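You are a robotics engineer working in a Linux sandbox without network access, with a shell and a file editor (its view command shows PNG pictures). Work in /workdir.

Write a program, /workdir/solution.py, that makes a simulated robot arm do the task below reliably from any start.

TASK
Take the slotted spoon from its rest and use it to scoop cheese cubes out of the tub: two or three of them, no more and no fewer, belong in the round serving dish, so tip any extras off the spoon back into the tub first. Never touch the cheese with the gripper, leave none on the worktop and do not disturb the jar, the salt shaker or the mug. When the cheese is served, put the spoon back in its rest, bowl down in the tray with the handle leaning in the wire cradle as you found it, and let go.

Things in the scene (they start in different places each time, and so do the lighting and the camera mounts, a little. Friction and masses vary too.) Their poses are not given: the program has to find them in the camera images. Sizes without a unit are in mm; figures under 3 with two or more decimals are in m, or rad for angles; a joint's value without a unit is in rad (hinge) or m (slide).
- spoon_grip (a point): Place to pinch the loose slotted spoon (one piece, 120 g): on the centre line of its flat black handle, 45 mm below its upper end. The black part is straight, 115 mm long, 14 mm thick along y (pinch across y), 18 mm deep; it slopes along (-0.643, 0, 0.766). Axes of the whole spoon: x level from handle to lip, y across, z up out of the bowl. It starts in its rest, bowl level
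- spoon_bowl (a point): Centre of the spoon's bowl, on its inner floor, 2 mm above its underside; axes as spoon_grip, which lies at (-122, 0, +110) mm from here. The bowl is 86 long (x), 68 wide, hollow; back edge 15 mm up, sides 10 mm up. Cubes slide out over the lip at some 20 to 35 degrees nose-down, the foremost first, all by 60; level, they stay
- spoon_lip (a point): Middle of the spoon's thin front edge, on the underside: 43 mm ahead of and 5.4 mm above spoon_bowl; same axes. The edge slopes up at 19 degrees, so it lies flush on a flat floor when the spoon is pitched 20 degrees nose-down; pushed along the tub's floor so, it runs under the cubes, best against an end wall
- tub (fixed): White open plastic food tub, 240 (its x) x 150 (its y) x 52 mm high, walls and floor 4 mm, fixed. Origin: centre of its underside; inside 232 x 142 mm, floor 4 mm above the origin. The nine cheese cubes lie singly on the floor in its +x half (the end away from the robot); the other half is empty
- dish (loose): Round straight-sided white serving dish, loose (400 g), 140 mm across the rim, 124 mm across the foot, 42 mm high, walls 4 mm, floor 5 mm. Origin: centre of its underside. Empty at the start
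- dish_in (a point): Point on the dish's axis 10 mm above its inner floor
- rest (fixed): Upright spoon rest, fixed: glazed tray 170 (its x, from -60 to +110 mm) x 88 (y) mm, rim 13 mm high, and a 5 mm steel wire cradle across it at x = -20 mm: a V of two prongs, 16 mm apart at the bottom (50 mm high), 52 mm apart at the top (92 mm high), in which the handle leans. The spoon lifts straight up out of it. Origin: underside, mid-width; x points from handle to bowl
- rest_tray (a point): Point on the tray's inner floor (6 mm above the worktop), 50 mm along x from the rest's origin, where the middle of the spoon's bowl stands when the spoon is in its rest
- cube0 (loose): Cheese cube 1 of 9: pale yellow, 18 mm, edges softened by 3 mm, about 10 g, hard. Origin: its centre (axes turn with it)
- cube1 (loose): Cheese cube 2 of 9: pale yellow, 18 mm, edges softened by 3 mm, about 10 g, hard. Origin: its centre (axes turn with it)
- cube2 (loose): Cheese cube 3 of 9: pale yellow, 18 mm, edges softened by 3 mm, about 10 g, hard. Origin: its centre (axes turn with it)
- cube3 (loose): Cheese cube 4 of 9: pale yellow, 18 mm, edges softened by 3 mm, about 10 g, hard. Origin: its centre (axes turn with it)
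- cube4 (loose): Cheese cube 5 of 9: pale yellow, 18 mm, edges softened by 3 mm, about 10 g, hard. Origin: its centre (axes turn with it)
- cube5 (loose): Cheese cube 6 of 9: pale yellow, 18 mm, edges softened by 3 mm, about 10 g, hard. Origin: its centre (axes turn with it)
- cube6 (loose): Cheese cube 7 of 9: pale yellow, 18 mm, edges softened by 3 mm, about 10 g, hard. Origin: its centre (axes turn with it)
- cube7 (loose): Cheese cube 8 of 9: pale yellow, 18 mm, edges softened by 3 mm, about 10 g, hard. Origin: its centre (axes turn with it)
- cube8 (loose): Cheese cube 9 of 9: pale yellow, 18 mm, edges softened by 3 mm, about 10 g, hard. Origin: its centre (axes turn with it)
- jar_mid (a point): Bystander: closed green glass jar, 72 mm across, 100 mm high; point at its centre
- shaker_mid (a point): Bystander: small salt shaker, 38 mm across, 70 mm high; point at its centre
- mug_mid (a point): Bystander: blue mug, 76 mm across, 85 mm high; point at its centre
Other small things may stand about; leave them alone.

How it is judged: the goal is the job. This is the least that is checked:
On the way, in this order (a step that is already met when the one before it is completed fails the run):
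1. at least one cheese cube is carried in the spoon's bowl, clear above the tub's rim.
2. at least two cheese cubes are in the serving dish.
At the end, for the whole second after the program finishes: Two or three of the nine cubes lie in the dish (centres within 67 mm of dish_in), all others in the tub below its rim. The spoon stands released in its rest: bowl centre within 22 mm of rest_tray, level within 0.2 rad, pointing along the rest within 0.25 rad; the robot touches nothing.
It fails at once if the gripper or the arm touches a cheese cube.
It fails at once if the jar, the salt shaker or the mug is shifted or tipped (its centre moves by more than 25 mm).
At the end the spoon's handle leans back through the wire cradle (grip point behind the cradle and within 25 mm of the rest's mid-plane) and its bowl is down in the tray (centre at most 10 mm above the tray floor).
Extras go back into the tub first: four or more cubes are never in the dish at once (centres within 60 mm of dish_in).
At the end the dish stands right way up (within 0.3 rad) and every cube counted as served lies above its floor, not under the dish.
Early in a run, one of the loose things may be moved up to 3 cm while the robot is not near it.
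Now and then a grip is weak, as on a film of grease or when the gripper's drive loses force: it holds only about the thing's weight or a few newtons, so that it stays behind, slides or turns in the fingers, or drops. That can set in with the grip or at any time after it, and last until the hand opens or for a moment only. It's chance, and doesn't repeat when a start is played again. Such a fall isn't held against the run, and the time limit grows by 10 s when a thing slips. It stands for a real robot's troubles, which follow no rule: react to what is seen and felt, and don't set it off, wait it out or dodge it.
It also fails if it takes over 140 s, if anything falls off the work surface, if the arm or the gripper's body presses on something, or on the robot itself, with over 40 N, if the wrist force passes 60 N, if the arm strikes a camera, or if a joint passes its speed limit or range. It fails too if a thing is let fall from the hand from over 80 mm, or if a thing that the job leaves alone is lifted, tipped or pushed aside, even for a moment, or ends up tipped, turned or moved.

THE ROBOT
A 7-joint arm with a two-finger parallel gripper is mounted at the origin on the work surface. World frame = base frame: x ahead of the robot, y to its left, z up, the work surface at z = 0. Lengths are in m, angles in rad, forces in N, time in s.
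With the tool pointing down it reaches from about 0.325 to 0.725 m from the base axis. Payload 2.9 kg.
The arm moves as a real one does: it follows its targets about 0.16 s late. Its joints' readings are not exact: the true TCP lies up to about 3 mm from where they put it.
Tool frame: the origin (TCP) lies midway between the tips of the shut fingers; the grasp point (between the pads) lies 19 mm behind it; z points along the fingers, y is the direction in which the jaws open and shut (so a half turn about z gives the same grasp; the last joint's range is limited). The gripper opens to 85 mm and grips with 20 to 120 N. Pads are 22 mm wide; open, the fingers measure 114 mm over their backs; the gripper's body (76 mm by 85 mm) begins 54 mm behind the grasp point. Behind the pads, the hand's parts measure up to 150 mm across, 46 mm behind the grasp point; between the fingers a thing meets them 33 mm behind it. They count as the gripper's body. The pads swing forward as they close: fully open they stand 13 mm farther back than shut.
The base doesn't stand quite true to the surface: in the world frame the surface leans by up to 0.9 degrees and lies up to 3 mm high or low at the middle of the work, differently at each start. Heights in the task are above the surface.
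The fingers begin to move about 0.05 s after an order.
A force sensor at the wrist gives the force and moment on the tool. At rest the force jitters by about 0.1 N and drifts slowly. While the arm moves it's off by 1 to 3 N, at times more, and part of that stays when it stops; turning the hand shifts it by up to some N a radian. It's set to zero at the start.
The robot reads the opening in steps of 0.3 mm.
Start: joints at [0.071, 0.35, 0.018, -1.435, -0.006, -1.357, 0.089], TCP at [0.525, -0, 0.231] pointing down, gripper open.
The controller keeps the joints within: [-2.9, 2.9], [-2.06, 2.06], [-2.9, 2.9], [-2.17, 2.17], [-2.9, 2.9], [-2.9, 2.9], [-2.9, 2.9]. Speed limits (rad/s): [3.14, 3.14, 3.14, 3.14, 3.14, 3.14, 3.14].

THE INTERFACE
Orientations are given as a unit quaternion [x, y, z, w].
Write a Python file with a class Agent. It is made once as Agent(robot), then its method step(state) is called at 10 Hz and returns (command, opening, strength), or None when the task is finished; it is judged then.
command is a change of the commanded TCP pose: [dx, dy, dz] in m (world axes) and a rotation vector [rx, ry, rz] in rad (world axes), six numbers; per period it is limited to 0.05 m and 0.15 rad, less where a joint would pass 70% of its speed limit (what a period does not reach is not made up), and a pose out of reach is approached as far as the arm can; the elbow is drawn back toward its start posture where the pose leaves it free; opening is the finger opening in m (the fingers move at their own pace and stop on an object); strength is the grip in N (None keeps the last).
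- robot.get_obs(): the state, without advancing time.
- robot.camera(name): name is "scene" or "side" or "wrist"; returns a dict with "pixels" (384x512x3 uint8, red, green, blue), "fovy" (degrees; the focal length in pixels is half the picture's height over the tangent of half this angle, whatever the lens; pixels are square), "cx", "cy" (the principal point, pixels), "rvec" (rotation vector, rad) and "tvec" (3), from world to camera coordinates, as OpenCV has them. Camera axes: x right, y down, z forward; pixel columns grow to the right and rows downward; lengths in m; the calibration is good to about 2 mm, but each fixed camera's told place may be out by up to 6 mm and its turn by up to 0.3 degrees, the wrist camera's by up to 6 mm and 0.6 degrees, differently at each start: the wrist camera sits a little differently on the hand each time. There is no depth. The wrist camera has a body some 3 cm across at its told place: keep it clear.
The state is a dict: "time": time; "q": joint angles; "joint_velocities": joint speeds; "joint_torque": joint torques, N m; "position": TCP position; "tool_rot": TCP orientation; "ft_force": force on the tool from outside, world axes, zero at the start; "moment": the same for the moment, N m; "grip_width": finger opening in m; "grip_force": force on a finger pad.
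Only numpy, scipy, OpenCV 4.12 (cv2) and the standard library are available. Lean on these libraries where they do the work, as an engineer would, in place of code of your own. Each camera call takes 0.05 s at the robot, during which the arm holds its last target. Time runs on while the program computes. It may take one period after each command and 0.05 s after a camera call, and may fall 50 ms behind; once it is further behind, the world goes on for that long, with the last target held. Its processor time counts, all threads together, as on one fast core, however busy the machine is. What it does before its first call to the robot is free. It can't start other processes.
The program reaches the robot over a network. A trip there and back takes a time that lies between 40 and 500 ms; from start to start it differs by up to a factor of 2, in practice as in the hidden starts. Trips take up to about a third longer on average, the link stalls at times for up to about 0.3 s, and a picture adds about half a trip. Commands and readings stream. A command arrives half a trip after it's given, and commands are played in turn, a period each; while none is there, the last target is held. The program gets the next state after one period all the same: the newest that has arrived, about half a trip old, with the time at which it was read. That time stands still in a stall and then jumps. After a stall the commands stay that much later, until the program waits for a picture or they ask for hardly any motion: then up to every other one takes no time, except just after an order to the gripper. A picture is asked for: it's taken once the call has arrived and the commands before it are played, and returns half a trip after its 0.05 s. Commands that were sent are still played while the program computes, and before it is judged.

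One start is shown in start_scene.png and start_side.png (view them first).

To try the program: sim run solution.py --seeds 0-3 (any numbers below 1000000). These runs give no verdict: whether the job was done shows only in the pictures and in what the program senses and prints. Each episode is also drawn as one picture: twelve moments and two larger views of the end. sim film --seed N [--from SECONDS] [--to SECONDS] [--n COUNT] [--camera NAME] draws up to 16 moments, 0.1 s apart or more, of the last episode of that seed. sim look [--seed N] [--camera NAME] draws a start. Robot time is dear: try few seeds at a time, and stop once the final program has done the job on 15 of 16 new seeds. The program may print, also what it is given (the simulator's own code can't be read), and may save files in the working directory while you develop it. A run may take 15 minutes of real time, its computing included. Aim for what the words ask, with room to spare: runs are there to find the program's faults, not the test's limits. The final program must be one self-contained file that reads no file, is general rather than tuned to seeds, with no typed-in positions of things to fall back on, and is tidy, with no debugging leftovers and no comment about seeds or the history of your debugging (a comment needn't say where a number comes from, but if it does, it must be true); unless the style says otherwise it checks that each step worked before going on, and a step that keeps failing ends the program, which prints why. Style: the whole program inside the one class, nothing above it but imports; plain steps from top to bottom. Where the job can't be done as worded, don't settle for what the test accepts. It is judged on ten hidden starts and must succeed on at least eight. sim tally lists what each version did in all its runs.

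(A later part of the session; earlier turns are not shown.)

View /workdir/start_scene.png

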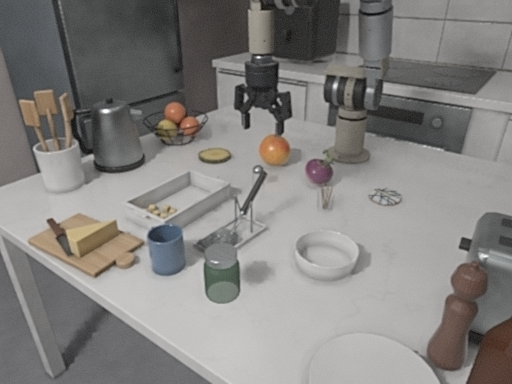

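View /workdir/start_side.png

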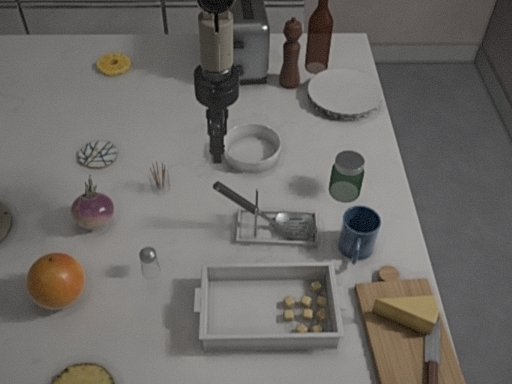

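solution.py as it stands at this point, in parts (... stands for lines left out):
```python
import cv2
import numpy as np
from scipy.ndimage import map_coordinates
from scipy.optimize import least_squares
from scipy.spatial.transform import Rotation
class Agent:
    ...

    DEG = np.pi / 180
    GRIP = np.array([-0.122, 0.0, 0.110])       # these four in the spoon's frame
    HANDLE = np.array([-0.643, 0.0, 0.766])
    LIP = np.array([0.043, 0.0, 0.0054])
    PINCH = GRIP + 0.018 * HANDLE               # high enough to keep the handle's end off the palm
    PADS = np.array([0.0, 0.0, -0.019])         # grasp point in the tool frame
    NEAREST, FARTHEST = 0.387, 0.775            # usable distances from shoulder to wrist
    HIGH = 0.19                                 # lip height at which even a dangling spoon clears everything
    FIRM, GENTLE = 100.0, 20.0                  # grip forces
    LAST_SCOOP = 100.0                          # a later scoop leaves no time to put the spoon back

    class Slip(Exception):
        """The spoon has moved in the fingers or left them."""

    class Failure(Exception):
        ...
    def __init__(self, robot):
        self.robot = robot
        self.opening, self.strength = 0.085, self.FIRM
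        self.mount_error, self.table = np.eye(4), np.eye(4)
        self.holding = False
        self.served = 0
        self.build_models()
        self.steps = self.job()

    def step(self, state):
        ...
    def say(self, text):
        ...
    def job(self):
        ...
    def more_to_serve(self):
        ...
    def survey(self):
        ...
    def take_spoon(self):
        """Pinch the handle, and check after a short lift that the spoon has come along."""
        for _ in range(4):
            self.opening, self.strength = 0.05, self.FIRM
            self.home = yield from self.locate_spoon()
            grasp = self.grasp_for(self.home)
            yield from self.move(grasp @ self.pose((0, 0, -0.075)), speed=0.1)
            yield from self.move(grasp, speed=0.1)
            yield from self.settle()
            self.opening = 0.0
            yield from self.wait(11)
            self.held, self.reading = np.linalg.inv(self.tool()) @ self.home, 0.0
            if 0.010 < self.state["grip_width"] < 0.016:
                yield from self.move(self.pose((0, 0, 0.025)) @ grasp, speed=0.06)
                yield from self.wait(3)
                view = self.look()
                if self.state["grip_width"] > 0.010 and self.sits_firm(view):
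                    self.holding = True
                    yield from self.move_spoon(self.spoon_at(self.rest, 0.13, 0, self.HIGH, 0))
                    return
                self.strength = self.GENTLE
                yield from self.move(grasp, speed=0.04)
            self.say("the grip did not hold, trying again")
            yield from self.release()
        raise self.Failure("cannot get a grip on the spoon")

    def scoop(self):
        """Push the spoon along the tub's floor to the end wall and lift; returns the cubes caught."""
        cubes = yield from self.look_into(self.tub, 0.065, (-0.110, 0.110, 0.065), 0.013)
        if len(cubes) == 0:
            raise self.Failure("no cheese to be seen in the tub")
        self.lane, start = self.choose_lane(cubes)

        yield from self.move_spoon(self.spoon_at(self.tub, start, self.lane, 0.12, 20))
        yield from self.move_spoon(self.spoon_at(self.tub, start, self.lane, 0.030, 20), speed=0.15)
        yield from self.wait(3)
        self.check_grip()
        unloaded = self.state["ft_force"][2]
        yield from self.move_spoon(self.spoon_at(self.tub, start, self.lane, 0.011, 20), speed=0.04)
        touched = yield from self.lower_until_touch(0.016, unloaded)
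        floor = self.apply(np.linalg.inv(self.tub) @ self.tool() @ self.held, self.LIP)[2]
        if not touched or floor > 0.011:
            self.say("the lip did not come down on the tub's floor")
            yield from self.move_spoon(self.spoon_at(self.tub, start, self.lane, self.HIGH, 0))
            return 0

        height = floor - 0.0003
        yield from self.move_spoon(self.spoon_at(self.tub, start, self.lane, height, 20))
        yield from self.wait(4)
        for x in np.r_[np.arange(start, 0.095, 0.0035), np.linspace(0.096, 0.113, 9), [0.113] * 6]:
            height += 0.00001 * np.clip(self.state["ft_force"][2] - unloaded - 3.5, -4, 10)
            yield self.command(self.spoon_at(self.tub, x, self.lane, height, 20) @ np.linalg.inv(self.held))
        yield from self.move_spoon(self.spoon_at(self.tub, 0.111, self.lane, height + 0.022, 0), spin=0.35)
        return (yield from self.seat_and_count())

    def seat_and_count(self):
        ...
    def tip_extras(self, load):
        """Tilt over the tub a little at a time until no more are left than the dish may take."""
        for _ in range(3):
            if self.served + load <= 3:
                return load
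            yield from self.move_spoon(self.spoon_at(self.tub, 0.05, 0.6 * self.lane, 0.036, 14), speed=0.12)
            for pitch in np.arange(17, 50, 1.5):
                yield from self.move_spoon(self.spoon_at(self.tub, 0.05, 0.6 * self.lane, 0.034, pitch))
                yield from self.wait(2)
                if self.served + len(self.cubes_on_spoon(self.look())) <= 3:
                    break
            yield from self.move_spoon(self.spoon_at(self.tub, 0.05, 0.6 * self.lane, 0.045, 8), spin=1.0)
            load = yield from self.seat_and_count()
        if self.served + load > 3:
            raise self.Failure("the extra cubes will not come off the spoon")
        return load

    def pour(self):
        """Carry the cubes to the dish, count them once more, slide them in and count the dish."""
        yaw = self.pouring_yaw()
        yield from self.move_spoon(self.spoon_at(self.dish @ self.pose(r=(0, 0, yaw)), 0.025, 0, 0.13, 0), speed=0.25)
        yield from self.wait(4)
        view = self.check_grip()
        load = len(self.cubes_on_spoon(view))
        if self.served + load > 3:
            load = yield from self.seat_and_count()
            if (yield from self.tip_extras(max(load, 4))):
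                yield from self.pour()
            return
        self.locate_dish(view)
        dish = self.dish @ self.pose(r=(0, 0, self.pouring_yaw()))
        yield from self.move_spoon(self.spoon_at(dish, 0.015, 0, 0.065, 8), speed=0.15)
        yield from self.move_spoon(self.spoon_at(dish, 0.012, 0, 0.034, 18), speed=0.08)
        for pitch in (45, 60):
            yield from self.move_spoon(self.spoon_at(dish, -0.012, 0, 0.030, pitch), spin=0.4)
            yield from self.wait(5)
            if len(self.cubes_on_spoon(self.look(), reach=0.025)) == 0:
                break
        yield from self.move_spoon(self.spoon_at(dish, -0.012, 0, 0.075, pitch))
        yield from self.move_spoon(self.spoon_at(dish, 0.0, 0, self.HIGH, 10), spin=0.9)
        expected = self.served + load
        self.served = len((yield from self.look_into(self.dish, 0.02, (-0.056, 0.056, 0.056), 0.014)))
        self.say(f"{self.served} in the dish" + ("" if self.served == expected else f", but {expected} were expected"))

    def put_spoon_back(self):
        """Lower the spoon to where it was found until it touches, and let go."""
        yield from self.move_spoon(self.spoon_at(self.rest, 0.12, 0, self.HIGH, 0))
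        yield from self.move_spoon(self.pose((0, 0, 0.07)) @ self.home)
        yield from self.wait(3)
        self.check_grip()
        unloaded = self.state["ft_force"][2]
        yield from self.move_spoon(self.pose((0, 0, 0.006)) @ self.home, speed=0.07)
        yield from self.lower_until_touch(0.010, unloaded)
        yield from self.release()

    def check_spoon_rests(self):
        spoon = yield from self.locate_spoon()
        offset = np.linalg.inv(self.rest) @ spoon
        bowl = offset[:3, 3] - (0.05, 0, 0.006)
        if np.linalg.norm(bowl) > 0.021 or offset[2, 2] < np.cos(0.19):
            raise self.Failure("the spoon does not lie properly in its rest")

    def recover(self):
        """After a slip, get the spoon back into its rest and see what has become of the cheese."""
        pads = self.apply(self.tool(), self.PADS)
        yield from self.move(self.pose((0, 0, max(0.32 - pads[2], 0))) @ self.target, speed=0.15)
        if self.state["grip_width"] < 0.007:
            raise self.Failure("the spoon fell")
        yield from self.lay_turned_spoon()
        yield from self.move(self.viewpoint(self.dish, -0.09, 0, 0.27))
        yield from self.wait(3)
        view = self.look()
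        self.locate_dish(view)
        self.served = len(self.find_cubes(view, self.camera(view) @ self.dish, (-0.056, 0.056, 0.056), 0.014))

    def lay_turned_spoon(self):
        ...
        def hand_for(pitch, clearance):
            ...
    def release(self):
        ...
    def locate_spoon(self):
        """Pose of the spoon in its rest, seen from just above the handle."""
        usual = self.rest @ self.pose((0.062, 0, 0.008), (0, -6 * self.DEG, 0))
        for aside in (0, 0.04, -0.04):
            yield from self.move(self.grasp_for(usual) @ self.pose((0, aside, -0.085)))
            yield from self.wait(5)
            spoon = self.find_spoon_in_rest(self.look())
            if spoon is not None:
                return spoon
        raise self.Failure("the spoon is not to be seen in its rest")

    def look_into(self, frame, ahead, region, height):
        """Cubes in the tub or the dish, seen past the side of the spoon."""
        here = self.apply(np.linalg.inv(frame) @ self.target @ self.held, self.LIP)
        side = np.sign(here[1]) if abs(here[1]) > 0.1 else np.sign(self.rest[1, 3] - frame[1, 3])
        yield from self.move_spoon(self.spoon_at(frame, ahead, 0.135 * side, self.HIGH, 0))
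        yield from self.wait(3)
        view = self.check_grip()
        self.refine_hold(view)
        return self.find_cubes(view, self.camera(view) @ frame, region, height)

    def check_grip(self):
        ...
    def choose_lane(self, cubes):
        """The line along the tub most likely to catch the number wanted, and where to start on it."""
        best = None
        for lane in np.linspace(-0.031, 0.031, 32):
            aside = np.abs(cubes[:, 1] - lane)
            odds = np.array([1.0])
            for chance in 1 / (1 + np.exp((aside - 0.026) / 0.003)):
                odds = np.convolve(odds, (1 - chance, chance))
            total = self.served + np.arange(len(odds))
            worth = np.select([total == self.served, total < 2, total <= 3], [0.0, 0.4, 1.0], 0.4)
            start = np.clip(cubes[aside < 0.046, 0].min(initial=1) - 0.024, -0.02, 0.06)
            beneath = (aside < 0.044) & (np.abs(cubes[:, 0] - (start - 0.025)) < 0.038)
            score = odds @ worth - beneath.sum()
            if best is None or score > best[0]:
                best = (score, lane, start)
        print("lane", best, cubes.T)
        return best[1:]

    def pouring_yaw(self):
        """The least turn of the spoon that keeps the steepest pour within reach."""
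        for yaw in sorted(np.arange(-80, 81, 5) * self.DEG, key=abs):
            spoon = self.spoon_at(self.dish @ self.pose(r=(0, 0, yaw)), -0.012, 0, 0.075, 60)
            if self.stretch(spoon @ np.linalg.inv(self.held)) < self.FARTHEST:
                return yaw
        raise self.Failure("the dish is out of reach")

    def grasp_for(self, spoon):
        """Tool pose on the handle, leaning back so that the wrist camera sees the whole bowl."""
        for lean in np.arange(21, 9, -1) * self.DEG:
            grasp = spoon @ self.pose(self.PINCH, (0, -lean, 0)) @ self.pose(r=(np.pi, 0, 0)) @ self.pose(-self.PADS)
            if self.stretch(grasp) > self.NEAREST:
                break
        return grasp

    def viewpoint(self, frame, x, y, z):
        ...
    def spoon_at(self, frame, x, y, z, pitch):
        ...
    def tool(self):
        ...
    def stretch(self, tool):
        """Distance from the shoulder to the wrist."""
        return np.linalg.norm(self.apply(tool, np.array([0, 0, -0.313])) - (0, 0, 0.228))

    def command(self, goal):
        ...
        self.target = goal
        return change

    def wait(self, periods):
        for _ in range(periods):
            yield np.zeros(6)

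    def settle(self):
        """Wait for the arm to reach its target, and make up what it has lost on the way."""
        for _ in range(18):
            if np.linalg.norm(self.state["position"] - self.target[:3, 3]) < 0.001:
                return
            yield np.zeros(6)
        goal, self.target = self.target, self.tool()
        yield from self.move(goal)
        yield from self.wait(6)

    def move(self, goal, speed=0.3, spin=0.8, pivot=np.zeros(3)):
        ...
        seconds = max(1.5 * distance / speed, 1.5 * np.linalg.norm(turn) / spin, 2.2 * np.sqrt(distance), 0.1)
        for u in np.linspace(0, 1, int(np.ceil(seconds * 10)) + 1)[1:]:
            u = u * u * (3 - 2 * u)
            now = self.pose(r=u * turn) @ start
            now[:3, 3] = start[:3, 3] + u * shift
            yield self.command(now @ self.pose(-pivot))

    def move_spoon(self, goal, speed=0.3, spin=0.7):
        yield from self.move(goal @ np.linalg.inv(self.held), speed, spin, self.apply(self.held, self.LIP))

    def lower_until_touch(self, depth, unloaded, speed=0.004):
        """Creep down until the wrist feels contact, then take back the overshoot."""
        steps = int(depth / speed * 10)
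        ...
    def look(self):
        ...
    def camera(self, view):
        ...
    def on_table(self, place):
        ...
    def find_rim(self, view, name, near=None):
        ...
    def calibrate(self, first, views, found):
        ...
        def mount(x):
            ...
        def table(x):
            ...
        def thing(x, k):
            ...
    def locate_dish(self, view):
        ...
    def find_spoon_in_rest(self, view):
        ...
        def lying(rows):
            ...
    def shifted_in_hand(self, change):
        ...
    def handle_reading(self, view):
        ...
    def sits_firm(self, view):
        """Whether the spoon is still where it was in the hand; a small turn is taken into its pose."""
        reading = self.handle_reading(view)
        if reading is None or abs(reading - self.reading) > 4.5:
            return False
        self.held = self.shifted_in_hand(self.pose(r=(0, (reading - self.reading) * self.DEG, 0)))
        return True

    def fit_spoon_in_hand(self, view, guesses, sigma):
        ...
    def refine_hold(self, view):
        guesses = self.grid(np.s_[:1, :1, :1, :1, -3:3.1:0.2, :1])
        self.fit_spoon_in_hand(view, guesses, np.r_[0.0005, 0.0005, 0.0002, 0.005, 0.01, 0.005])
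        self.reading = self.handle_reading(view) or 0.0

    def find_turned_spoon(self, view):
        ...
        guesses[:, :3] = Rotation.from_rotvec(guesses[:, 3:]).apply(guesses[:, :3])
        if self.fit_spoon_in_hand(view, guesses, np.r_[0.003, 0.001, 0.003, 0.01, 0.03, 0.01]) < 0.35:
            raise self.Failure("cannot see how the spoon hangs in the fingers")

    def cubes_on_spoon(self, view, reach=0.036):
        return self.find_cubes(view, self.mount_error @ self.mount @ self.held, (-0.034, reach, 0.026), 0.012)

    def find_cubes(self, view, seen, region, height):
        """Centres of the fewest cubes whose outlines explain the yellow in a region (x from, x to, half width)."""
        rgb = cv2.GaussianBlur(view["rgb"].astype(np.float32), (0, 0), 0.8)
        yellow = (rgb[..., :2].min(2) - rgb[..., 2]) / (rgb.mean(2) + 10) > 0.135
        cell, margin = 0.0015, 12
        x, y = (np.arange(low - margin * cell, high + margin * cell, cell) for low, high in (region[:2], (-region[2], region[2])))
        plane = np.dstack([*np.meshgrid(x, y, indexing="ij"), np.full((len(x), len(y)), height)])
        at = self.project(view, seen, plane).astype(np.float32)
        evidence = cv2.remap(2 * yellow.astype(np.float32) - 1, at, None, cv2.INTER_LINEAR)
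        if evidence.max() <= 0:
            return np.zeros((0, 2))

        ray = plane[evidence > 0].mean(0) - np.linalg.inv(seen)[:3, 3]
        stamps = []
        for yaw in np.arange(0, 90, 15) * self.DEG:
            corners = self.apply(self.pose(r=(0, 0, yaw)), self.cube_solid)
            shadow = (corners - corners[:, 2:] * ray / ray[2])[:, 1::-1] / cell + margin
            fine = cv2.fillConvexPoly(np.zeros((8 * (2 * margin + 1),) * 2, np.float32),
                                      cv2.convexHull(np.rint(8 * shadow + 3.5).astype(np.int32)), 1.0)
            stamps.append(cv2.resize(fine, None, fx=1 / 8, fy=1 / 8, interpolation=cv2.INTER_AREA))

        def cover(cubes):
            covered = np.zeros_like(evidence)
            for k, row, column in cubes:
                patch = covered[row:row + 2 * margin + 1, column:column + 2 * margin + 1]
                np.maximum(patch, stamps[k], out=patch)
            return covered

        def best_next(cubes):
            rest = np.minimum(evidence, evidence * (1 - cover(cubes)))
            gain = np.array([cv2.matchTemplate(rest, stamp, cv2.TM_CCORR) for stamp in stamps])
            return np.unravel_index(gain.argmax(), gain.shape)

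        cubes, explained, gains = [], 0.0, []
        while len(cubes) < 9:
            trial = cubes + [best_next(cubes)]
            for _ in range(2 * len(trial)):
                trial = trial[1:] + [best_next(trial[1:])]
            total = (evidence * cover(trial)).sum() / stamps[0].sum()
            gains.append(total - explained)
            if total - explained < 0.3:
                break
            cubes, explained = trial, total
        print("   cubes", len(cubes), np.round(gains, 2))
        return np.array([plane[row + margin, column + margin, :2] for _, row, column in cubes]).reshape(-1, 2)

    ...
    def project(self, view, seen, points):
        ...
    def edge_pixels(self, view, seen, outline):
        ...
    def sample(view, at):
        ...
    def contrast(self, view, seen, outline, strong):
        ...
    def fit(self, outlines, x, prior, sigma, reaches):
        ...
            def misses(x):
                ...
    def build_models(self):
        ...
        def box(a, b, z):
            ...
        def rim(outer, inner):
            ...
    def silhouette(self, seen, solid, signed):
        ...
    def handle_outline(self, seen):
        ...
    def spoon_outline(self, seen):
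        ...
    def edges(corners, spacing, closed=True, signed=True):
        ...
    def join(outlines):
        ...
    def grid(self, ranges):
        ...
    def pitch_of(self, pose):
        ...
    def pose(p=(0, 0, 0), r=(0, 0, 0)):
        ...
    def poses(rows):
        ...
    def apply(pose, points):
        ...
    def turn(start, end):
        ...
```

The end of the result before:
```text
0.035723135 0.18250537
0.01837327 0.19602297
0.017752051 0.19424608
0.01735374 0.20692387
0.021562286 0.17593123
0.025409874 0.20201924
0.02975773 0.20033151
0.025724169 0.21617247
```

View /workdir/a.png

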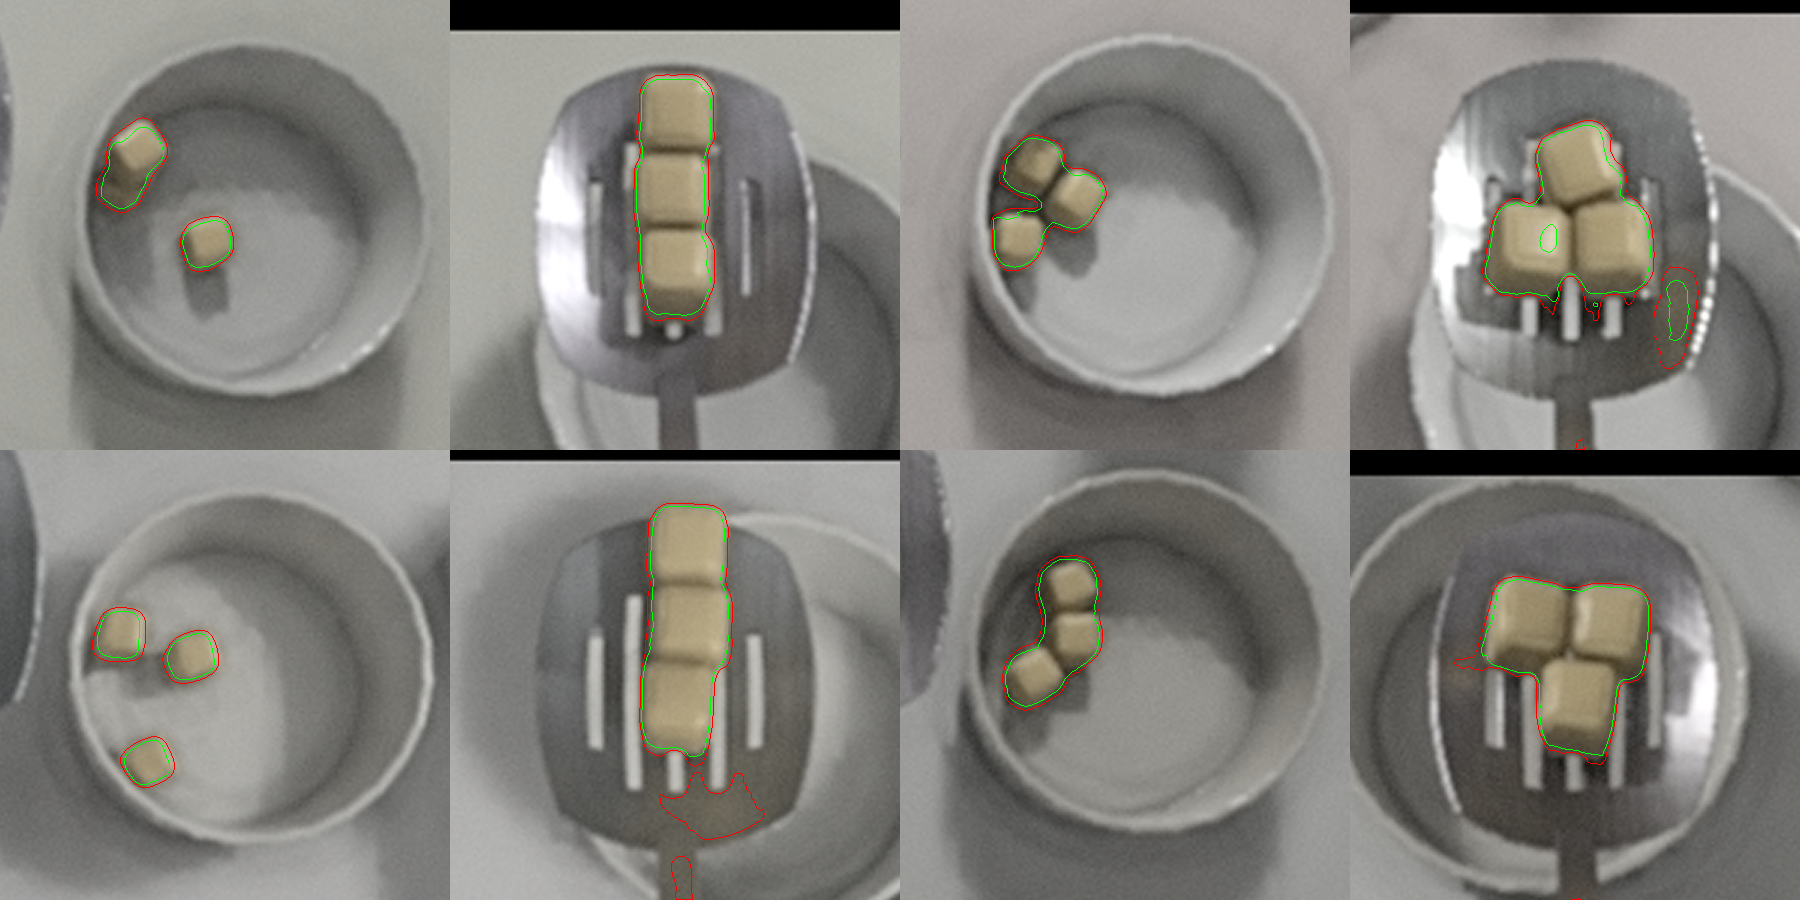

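```bash
cd /workdir; python3 - <<'E'
s=open('solution.py').read()
def sub(a,b,new):
    global s
    i=s.index(a);j=s.index(b,i);s=s[:i]+new+s[j:]
def rep(a,b):
    global s
    assert s.count(a)==1,(a,s.count(a));s=s.replace(a,b)
rep("(rgb[..., :2].min(2) - rgb[..., 2]) / (rgb.mean(2) + 10) > 0.135","rgb[..., :2].min(2) - rgb[..., 2] > 0.09 * rgb.mean(2) + 6")
rep("        self.served = 0\n","        self.served, self.room = 0, 3           # cubes seen in the dish, and how many more it may take\n")
sub("    def settle(","    def move_spoon(",'''    def settle(self, tolerance=0.002):
        """Wait for the arm to reach its target; if it does not, make up what was lost on the way."""
        for _ in range(3):
            for _ in range(18):
                if np.linalg.norm(self.state["position"] - self.target[:3, 3]) < tolerance:
                    return
                yield np.zeros(6)
            goal, self.target = self.target, self.tool()
            print("resync", self.state["time"], goal[:3, 3] - self.target[:3, 3])
            yield from self.move(goal)
        raise self.Failure("the arm does not reach its target")

    def move(self, goal, speed=0.3, spin=0.8, pivot=np.zeros(3)):
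        """Smooth move in which the pivot, a point of the tool frame, runs straight."""
        while self.stretch(goal) < self.NEAREST and goal[2, 3] > 0.15:
            goal = self.pose((0, 0, 0.005)) @ goal
        start, end = self.target @ self.pose(pivot), goal @ self.pose(pivot)
        shift, turn = end[:3, 3] - start[:3, 3], self.turn(start, end)
        distance = np.linalg.norm(shift)
        before, after = (np.arctan2(*self.apply(tool, self.WRIST)[1::-1]) for tool in (self.target, goal))
        twist = abs(turn[2] - (after - before))     # what the last joint has to make up for the first
        seconds = max(1.5 * max(distance / speed, np.linalg.norm(turn) / spin, twist / 0.9), 2.2 * np.sqrt(distance), 0.1)
        for u in np.linspace(0, 1, int(np.ceil(seconds * 10)) + 1)[1:]:
            u = u * u * (3 - 2 * u)
            now = self.pose(r=u * turn) @ start
            now[:3, 3] = start[:3, 3] + u * shift
            yield self.command(now @ self.pose(-pivot))

''')
rep("self.apply(tool, np.array([0, 0, -0.313]))","self.apply(tool, self.WRIST)")
rep("    NEAREST, FARTHEST","    WRIST = np.array([0.0, 0.0, -0.313])        # wrist centre in the tool frame\n    NEAREST, FARTHEST")
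rep("""            yield from self.move(grasp, speed=0.1)
            yield from self.settle()""","""            yield from self.move(grasp, speed=0.1)
            yield from self.settle(0.0012)""")
rep("""            yield from self.move(grasp @ self.pose((0, 0, -0.075)), speed=0.1)
""","")
rep("""                if self.state["grip_width"] > 0.010 and self.sits_firm(view):
                    self.holding = True
""","""                reading = self.handle_reading(view)
                if self.state["grip_width"] > 0.010 and reading is not None and abs(reading) < 3.5:
                    self.holding, self.reading = True, reading
""")
rep("""0.12, 20))
        yield from self.move_spoon(self.spoon_at(self.tub, start, self.lane, 0.030, 20), speed=0.15)
        yield from self.wait(3)
        self.check_grip()
        unloaded = self.state["ft_force"][2]
        yield from self.move_spoon(self.spoon_at(self.tub, start, self.lane, 0.011, 20), speed=0.04)
""","""0.125, 20))
        yield from self.move_spoon(self.spoon_at(self.tub, start, self.lane, 0.07, 20))
        yield from self.settle()
        self.check_grip()
        unloaded = self.state["ft_force"][2]
        yield from self.move_spoon(self.spoon_at(self.tub, start, self.lane, 0.011, 20), speed=0.08)
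""")
rep("height = floor - 0.0003","height = floor")
rep("""0.00001 * np.clip(self.state["ft_force"][2] - unloaded - 3.5, -4, 10)""","""0.001 * np.interp(self.state["ft_force"][2] - unloaded, (0, 2, 4, 14), (-0.08, -0.02, 0, 0.13))""")
s=s.replace("self.served + load <= 3","load <= self.room").replace("self.served + load > 3","load > self.room").replace("self.served + len(self.cubes_on_spoon(self.look())) <= 3","len(self.cubes_on_spoon(self.look())) <= self.room")
sub("    def pour(","    def check_spoon_rests(",'''    def pour(self):
        """Carry the cubes to the dish, count them once more, slide them in and count the dish."""
        yield from self.move_spoon(self.spoon_at(self.dish, 0.025, 0, 0.13, 0), speed=0.25)
        yield from self.settle(0.003)
        view = self.check_grip()
        load = len(self.cubes_on_spoon(view))
        if load > self.room:
            yield from self.seat_and_count()
            if (yield from self.tip_extras(load)):
                yield from self.pour()
            return
        self.locate_dish(view)
        dish = self.facing_dish(45)
        yield from self.move_spoon(self.spoon_at(dish, 0.015, 0, 0.07, 6), speed=0.15)
        yield from self.move_spoon(self.spoon_at(dish, 0.012, 0, 0.034, 18), speed=0.08)
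        for pitch in (45, 60):
            dish = self.facing_dish(pitch)
            yield from self.move_spoon(self.spoon_at(dish, -0.015, 0, 0.032, pitch), spin=0.35)
            yield from self.wait(6)
            if len(self.cubes_on_spoon(self.look(), reach=0.028)) == 0:
                break
        yield from self.move_spoon(self.spoon_at(dish, -0.015, 0, 0.07, pitch))
        yield from self.move_spoon(self.spoon_at(dish, 0.0, 0, self.HIGH, 10), spin=0.9)
        self.room -= load
        self.note_dish((yield from self.look_into(self.dish, 0.03, self.IN_DISH)))

    def note_dish(self, cubes):
        """One cube may lie hidden under another, so the room left is reckoned with care."""
        self.served, expected = len(cubes), 3 - self.room
        self.room = 3 - np.clip(expected, self.served, self.served + (self.served > 0))
        self.say(f"{self.served} in the dish" + ("" if self.served == expected else f", {expected} expected"))

    def put_spoon_back(self):
        """Lower the spoon to where it was found, feeling for anything in the way, and let go."""
        yield from self.move_spoon(self.spoon_at(self.rest, 0.12, 0, self.HIGH, 0))
        yield from self.move_spoon(self.pose((0, 0, 0.06)) @ self.home)
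        yield from self.settle()
        self.check_grip()
        unloaded = self.state["ft_force"][2]
        yield from self.move_spoon(self.pose((0, 0, 0.006)) @ self.home, speed=0.06)
        yield from self.lower_until_touch(0.0055, unloaded)
        yield from self.release()

''')
rep("""        self.served = len(self.find_cubes(view, self.camera(view) @ self.dish, (-0.056, 0.056, 0.056), 0.014))""","""        self.note_dish(self.find_cubes(view, self.camera(view) @ self.dish, self.IN_DISH))""")
rep("self.look_into(self.tub, 0.065, (-0.110, 0.110, 0.065), 0.013)","self.look_into(self.tub, 0.065, self.IN_TUB)")
rep("def look_into(self, frame, ahead, region, height)","def look_into(self, frame, ahead, region)")
rep("self.camera(view) @ frame, region, height)","self.camera(view) @ frame, region)")
rep("(-0.034, reach, 0.026), 0.012)","(-0.034, reach, 0.026))")
rep("def find_cubes(self, view, seen, region, height)","def find_cubes(self, view, seen, region)")
rep("cell, margin = 0.0015, 12","cell, margin, height = 0.0015, 12, 0.013")
rep("    FIRM, GENTLE","    IN_TUB, IN_DISH = (-0.110, 0.110, 0.065), (-0.056, 0.056, 0.056)    # x from, x to, half width\n    FIRM, GENTLE")
rep("""            total = self.served + np.arange(len(odds))
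            worth = np.select([total == self.served, total < 2, total <= 3], [0.0, 0.4, 1.0], 0.4)""","""            catch = np.arange(len(odds))
            worth = np.select([catch == 0, self.served + catch < 2, catch <= self.room], [0.0, 0.4, 1.0], 0.4)""")
sub("    def pouring_yaw(","    def grasp_for(",'''    def facing_dish(self, pitch):
        """The dish's frame, turned just enough for a pour at this pitch to be within reach."""
        for yaw in sorted(np.arange(-80, 81, 5) * self.DEG, key=abs):
            dish = self.dish @ self.pose(r=(0, 0, yaw))
            if self.stretch(self.spoon_at(dish, -0.015, 0, 0.07, pitch) @ np.linalg.inv(self.held)) < self.FARTHEST:
                return dish
        raise self.Failure("the dish is out of reach")

''')
rep("""        self.fit_spoon_in_hand(view, guesses, np.r_[0.0005, 0.0005, 0.0002, 0.005, 0.01, 0.005])
""","""        hand_at_home = self.home @ np.linalg.inv(self.held)
        self.fit_spoon_in_hand(view, guesses, np.r_[0.0005, 0.0005, 0.0002, 0.005, 0.01, 0.005])
        self.home = hand_at_home @ self.held
""")
rep("""0.04, -0.04):
            yield from self.move(self.grasp_for(usual) @ self.pose((0, aside, -0.085)))
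            yield from self.wait(5)""","""0.04, -0.04):
            yield from self.move(self.grasp_for(usual) @ self.pose((0, aside, -0.085)))
            yield from self.settle()""")
open('solution.py','w').write(s)
E
cat solution.py hook.py > dev.py; sim run dev.py --seeds 4-11 | grep -v -E "^ +(hand|refit|\[|tub|rest)" | cut -c1-220
```

```text
seed 4: ran (55.51 s, 0.75 s of it while the program computed)
  peaks (forces smoothed over 0.04 s; joint_speed as a share of its limit): {'wrist_N': 8.62, 'joint_speed': 0.43}
  printed:
    dish 0.4 [ 0.602 -0.216  0.   ]
    cal [ 0.0032 -0.0017  0.0049  0.0042 -0.0183  0.0099  0.0015 -0.0118  0.0112  0.6156  0.2203 -0.2445  0.6374  0.0006 -0.0015] [0.8971 0.6564 0.6667 0.6848 0.9435 0.8548 0.8952]
    spoon [ 0.0143 -0.0012 -0.     -0.001   0.0024 -0.0074] [1.]
       cubes 9 [0.89 0.84 0.82 0.73 0.72 0.66 0.61 0.55 0.42]
    lane (np.float64(0.6626048043205945), np.float64(-0.017), np.float64(0.013000000000000143)) [[ 0.0685  0.07    0.073   0.0985  0.0985  0.0385  0.037   0.04    0.0955]
       cubes 3 [ 0.91  0.84  0.47 -0.  ]
     30.9 s: 3 on the spoon
       cubes 3 [0.89 0.87 0.43 0.  ]
    dish 0.46 [ 0.618 -0.234  0.   ]
       cubes 3 [0.95 0.68 0.54 0.  ]
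     44.1 s: 3 in the dish
    spoon [ 0.0154 -0.0013 -0.0001 -0.0018  0.0021 -0.0061] [0.9643]
     53.6 s: done: 3 cubes served, spoon back in its rest
    saved /workdir/data/r2193139.pkl 53.5667
seed 5: ran (52.37 s, 0.71 s of it while the program computed)
  peaks (forces smoothed over 0.04 s; joint_speed as a share of its limit): {'wrist_N': 11.02, 'joint_speed': 0.32}
  printed:
    dish 0.65 [0.62 0.23 0.  ]
    cal [ 0.0046 -0.0039  0.0022  0.0043 -0.0168  0.0177 -0.0043  0.0032  0.0021  0.5648  0.0143 -0.1226  0.5905 -0.2274 -0.102 ] [0.8824 0.7143 0.7885 0.987  0.9194 0.8952 0.9274]
    spoon [ 0.0133 -0.0012 -0.0002 -0.0032 -0.0056 -0.0033] [0.9286]
       cubes 9 [0.96 0.94 0.92 0.87 0.82 0.74 0.72 0.67 0.56]
    lane (np.float64(0.8518629259765276), np.float64(-0.019), np.float64(0.011500000000000142)) [[ 0.0715  0.073   0.0865  0.0985  0.0985  0.0355  0.037   0.097   0.0565]
       cubes 3 [1.02 0.8  0.74 0.04]
     29.3 s: 3 on the spoon
       cubes 3 [1.03 0.8  0.74 0.02]
    dish 0.48 [0.586 0.238 0.   ]
       cubes 0 [-0.58]
       cubes 3 [0.95 0.94 0.86 0.06]
     39.9 s: 3 in the dish
    spoon [ 0.0135 -0.0015 -0.0003 -0.0035 -0.0054 -0.0051] [0.9464]
     50.4 s: done: 3 cubes served, spoon back in its rest
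    saved /workdir/data/r2193057.pkl 50.4083
seed 6: ran (54.36 s, 0.76 s of it while the program computed)
  peaks (forces smoothed over 0.04 s; joint_speed as a share of its limit): {'wrist_N': 10.17, 'joint_speed': 0.37}
  printed:
    dish 0.43 [0.596 0.222 0.   ]
    cal [ 0.0051  0.0016 -0.0034  0.0001 -0.0195  0.0116 -0.0018 -0.0044  0.0044  0.6035 -0.0115 -0.0674  0.6474 -0.213   0.1491] [0.8971 0.6224 0.7821 0.8586 0.8387 0.879  0.9597]
    spoon [ 0.0139 -0.0014 -0.0004 -0.0046 -0.003  -0.0034] [0.9643]
       cubes 9 [0.95 0.88 0.86 0.84 0.82 0.82 0.81 0.78 0.63]
    lane (np.float64(0.615367107916524), np.float64(0.017), np.float64(0.011500000000000142)) [[ 0.0715  0.0715  0.097   0.07    0.1     0.043   0.0865  0.0355  0.0295]
       cubes 3 [0.91 0.9  0.57 0.01]
     30.5 s: 3 on the spoon
       cubes 3 [0.93 0.86 0.55 0.  ]
    dish 0.46 [0.618 0.214 0.   ]
       cubes 3 [0.91 0.83 0.77 0.02]
     42.1 s: 3 in the dish
    spoon [ 0.0142 -0.0013 -0.0004 -0.0048 -0.0034 -0.001 ] [0.9643]
     52.4 s: done: 3 cubes served, spoon back in its rest
    saved /workdir/data/r2193112.pkl 52.4167
seed 7: ran (56.31 s, 0.68 s of it while the program computed)
  peaks (forces smoothed over 0.04 s; joint_speed as a share of its limit): {'wrist_N': 9.1, 'joint_speed': 0.44}
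  printed:
    dish 0.5 [ 0.578 -0.202  0.   ]
    cal [ 0.0004  0.001  -0.0006  0.0005 -0.0133  0.0054 -0.0017  0.011   0.0011  0.6087 -0.0017 -0.1615  0.622   0.2293 -0.0866] [0.9118 0.7245 0.8976 0.3267 0.8629 0.871  0.9355]
    spoon [ 0.0133 -0.002  -0.0001 -0.0025 -0.0005 -0.014 ] [0.9464]
       cubes 9 [0.9  0.88 0.82 0.74 0.71 0.7  0.69 0.59 0.58]
    lane (np.float64(0.7505654872590349), np.float64(-0.020999999999999998), np.float64(0.005500000000000137)) [[ 0.0715  0.0715  0.0535  0.097   0.0325  0.0985  0.097   0.0925  0.0295]
       cubes 3 [1.04 0.86 0.79 0.03]
     31.9 s: 3 on the spoon
       cubes 3 [1.05 0.86 0.79 0.07]
    dish 0.42 [ 0.568 -0.218  0.   ]
       cubes 3 [0.95 0.89 0.89 0.03]
     43.0 s: 3 in the dish
    spoon [ 0.0142 -0.0023  0.     -0.0017  0.0004 -0.0196] [0.9643]
     54.2 s: done: 3 cubes served, spoon back in its rest
    saved /workdir/data/r2193090.pkl 54.1583
seed 8: ran (54.48 s, 0.68 s of it while the program computed)
  peaks (forces smoothed over 0.04 s; joint_speed as a share of its limit): {'wrist_N': 21.62, 'joint_speed': 0.3}
  printed:
    dish 0.56 [0.584 0.008 0.   ]
    cal [-0.0012  0.0002  0.0009 -0.0167 -0.008   0.0048 -0.0027 -0.0047 -0.005   0.5924  0.236   0.167   0.6455 -0.2275 -0.1073] [0.9706 0.8316 0.6322 0.     0.8548 0.     0.9355]
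    spoon [ 0.0108 -0.002  -0.0005 -0.0057 -0.0066  0.0015] [0.9423]
       cubes 9 [0.98 0.98 0.92 0.88 0.87 0.85 0.85 0.82 0.74]
    lane (np.float64(0.879684720677729), np.float64(0.023), np.float64(0.00850000000000014)) [[ 0.07    0.0685  0.0835  0.097   0.0385  0.0325  0.097   0.094   0.034 ]
       cubes 2 [ 0.89  0.69 -0.01]
     32.5 s: 2 on the spoon
       cubes 2 [0.91 0.7  0.  ]
    dish 0.53 [0.592 0.    0.   ]
       cubes 2 [ 0.81  0.6  -0.02]
     43.1 s: 2 in the dish
    spoon [ 0.0232 -0.0022 -0.0001 -0.0031 -0.0015 -0.0015] [0.7593]
     52.5 s: stopped: the spoon does not lie properly in its rest
    saved /workdir/data/r2193959.pkl 52.525
seed 9: ran (59.99 s, 0.75 s of it while the program computed)
  peaks (forces smoothed over 0.04 s; joint_speed as a share of its limit): {'wrist_N': 8.01, 'joint_speed': 0.36}
  printed:
    dish 0.65 [ 0.626 -0.198  0.   ]
    cal [ 0.0039  0.0021 -0.0007  0.0089 -0.0081  0.009  -0.0023  0.0018  0.0045  0.5644 -0.0006  0.1657  0.638   0.21   -0.1749] [0.8971 0.623  0.7532 0.5375 0.9194 0.7065 0.8387]
    spoon [ 0.0218 -0.0014 -0.0001 -0.0028 -0.002  -0.0048] [0.8929]
       cubes 9 [0.91 0.9  0.81 0.74 0.74 0.72 0.63 0.61 0.5 ]
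    lane (np.float64(0.8572779153454353), np.float64(-0.020999999999999998), np.float64(0.007000000000000138)) [[ 0.07    0.0715  0.097   0.0955  0.079   0.037   0.031   0.0985  0.031 ]
       cubes 3 [1.03 0.81 0.67 0.02]
     34.5 s: 3 on the spoon
       cubes 3 [1.04 0.82 0.63 0.01]
    dish 0.54 [ 0.628 -0.2    0.   ]
       cubes 3 [0.66 0.55 0.55 0.  ]
     46.3 s: 3 in the dish
    spoon [ 0.0151 -0.0015 -0.0004 -0.0047  0.0002 -0.0073] [0.875]
     57.6 s: done: 3 cubes served, spoon back in its rest
    saved /workdir/data/r2194095.pkl 57.575
seed 10: ran (52.93 s, 0.73 s of it while the program computed)
  peaks (forces smoothed over 0.04 s; joint_speed as a share of its limit): {'wrist_N': 9.79, 'joint_speed': 0.33}
  printed:
    dish 0.65 [0.594 0.232 0.   ]
    cal [-0.0003  0.0036  0.0045  0.0048 -0.0202  0.0096 -0.0027 -0.0042  0.0036  0.5936 -0.0012 -0.0939  0.6041 -0.2234 -0.0629] [0.9118 0.75   0.8793 0.7791 0.9194 0.9032 0.9516]
    spoon [ 0.0149 -0.0018 -0.0004 -0.0046  0.001  -0.0044] [0.9464]
       cubes 9 [0.99 0.96 0.96 0.93 0.89 0.79 0.76 0.71 0.64]
    lane (np.float64(0.7706921043631928), np.float64(-0.019), np.float64(0.01000000000000014)) [[ 0.0715  0.076   0.0715  0.097   0.0985  0.0355  0.034   0.037   0.091 ]
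       cubes 3 [1.04 0.94 0.88 0.08]
     30.0 s: 3 on the spoon
       cubes 3 [1.05 0.91 0.81 0.05]
    dish 0.42 [0.6 0.2 0. ]
       cubes 3 [0.96 0.91 0.89 0.04]
     40.6 s: 3 in the dish
    spoon [ 0.0156 -0.0018 -0.0004 -0.0043  0.0008 -0.0049] [0.9286]
     50.9 s: done: 3 cubes served, spoon back in its rest
    saved /workdir/data/r2194011.pkl 50.8917
seed 11: ran (59.78 s, 0.68 s of it while the program computed)
  peaks (forces smoothed over 0.04 s; joint_speed as a share of its limit): {'wrist_N': 15.15, 'joint_speed': 0.42}
  printed:
    dish 0.43 [0.614 0.002 0.   ]
    cal [ 0.0034  0.0049  0.0039  0.0034 -0.0084  0.0156 -0.0049 -0.0086  0.0002  0.5674  0.2194 -0.2742  0.5967 -0.2084  0.0085] [0.9118 0.6891 0.7117 0.     0.8952 0.     0.9597]
    spoon [ 0.0122 -0.0015 -0.0003 -0.0043 -0.004  -0.01  ] [0.9615]
       cubes 9 [0.97 0.95 0.85 0.85 0.85 0.81 0.76 0.74 0.63]
    lane (np.float64(0.7414788452272224), np.float64(-0.019), np.float64(0.00850000000000014)) [[ 0.07    0.07    0.0415  0.0955  0.0955  0.0565  0.0895  0.0325  0.0865]
       cubes 3 [ 0.94  0.81  0.61 -0.01]
     35.6 s: 3 on the spoon
       cubes 3 [ 0.89  0.81  0.6  -0.01]
    dish 0.41 [0.612 0.028 0.   ]
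       cubes 3 [ 0.81  0.78  0.7  -0.02]
     47.3 s: 3 in the dish
    spoon [ 0.0133 -0.0014 -0.0003 -0.0047 -0.0048 -0.0099] [0.9231]
     57.5 s: done: 3 cubes served, spoon back in its rest
    saved /workdir/data/r2194167.pkl 57.45
seed 4 drawn, picture: /workdir/pics/film_17_4.png
seed 5 drawn, picture: /workdir/pics/film_17_5.png
seed 6 drawn, picture: /workdir/pics/film_17_6.png
seed 7 drawn, picture: /workdir/pics/film_17_7.png
seed 8 drawn, picture: /workdir/pics/film_17_8.png
seed 9 drawn, picture: /workdir/pics/film_17_9.png
seed 10 drawn, picture: /workdir/pics/film_17_10.png
seed 11 drawn, picture: /workdir/pics/film_17_11.png
8 run
```

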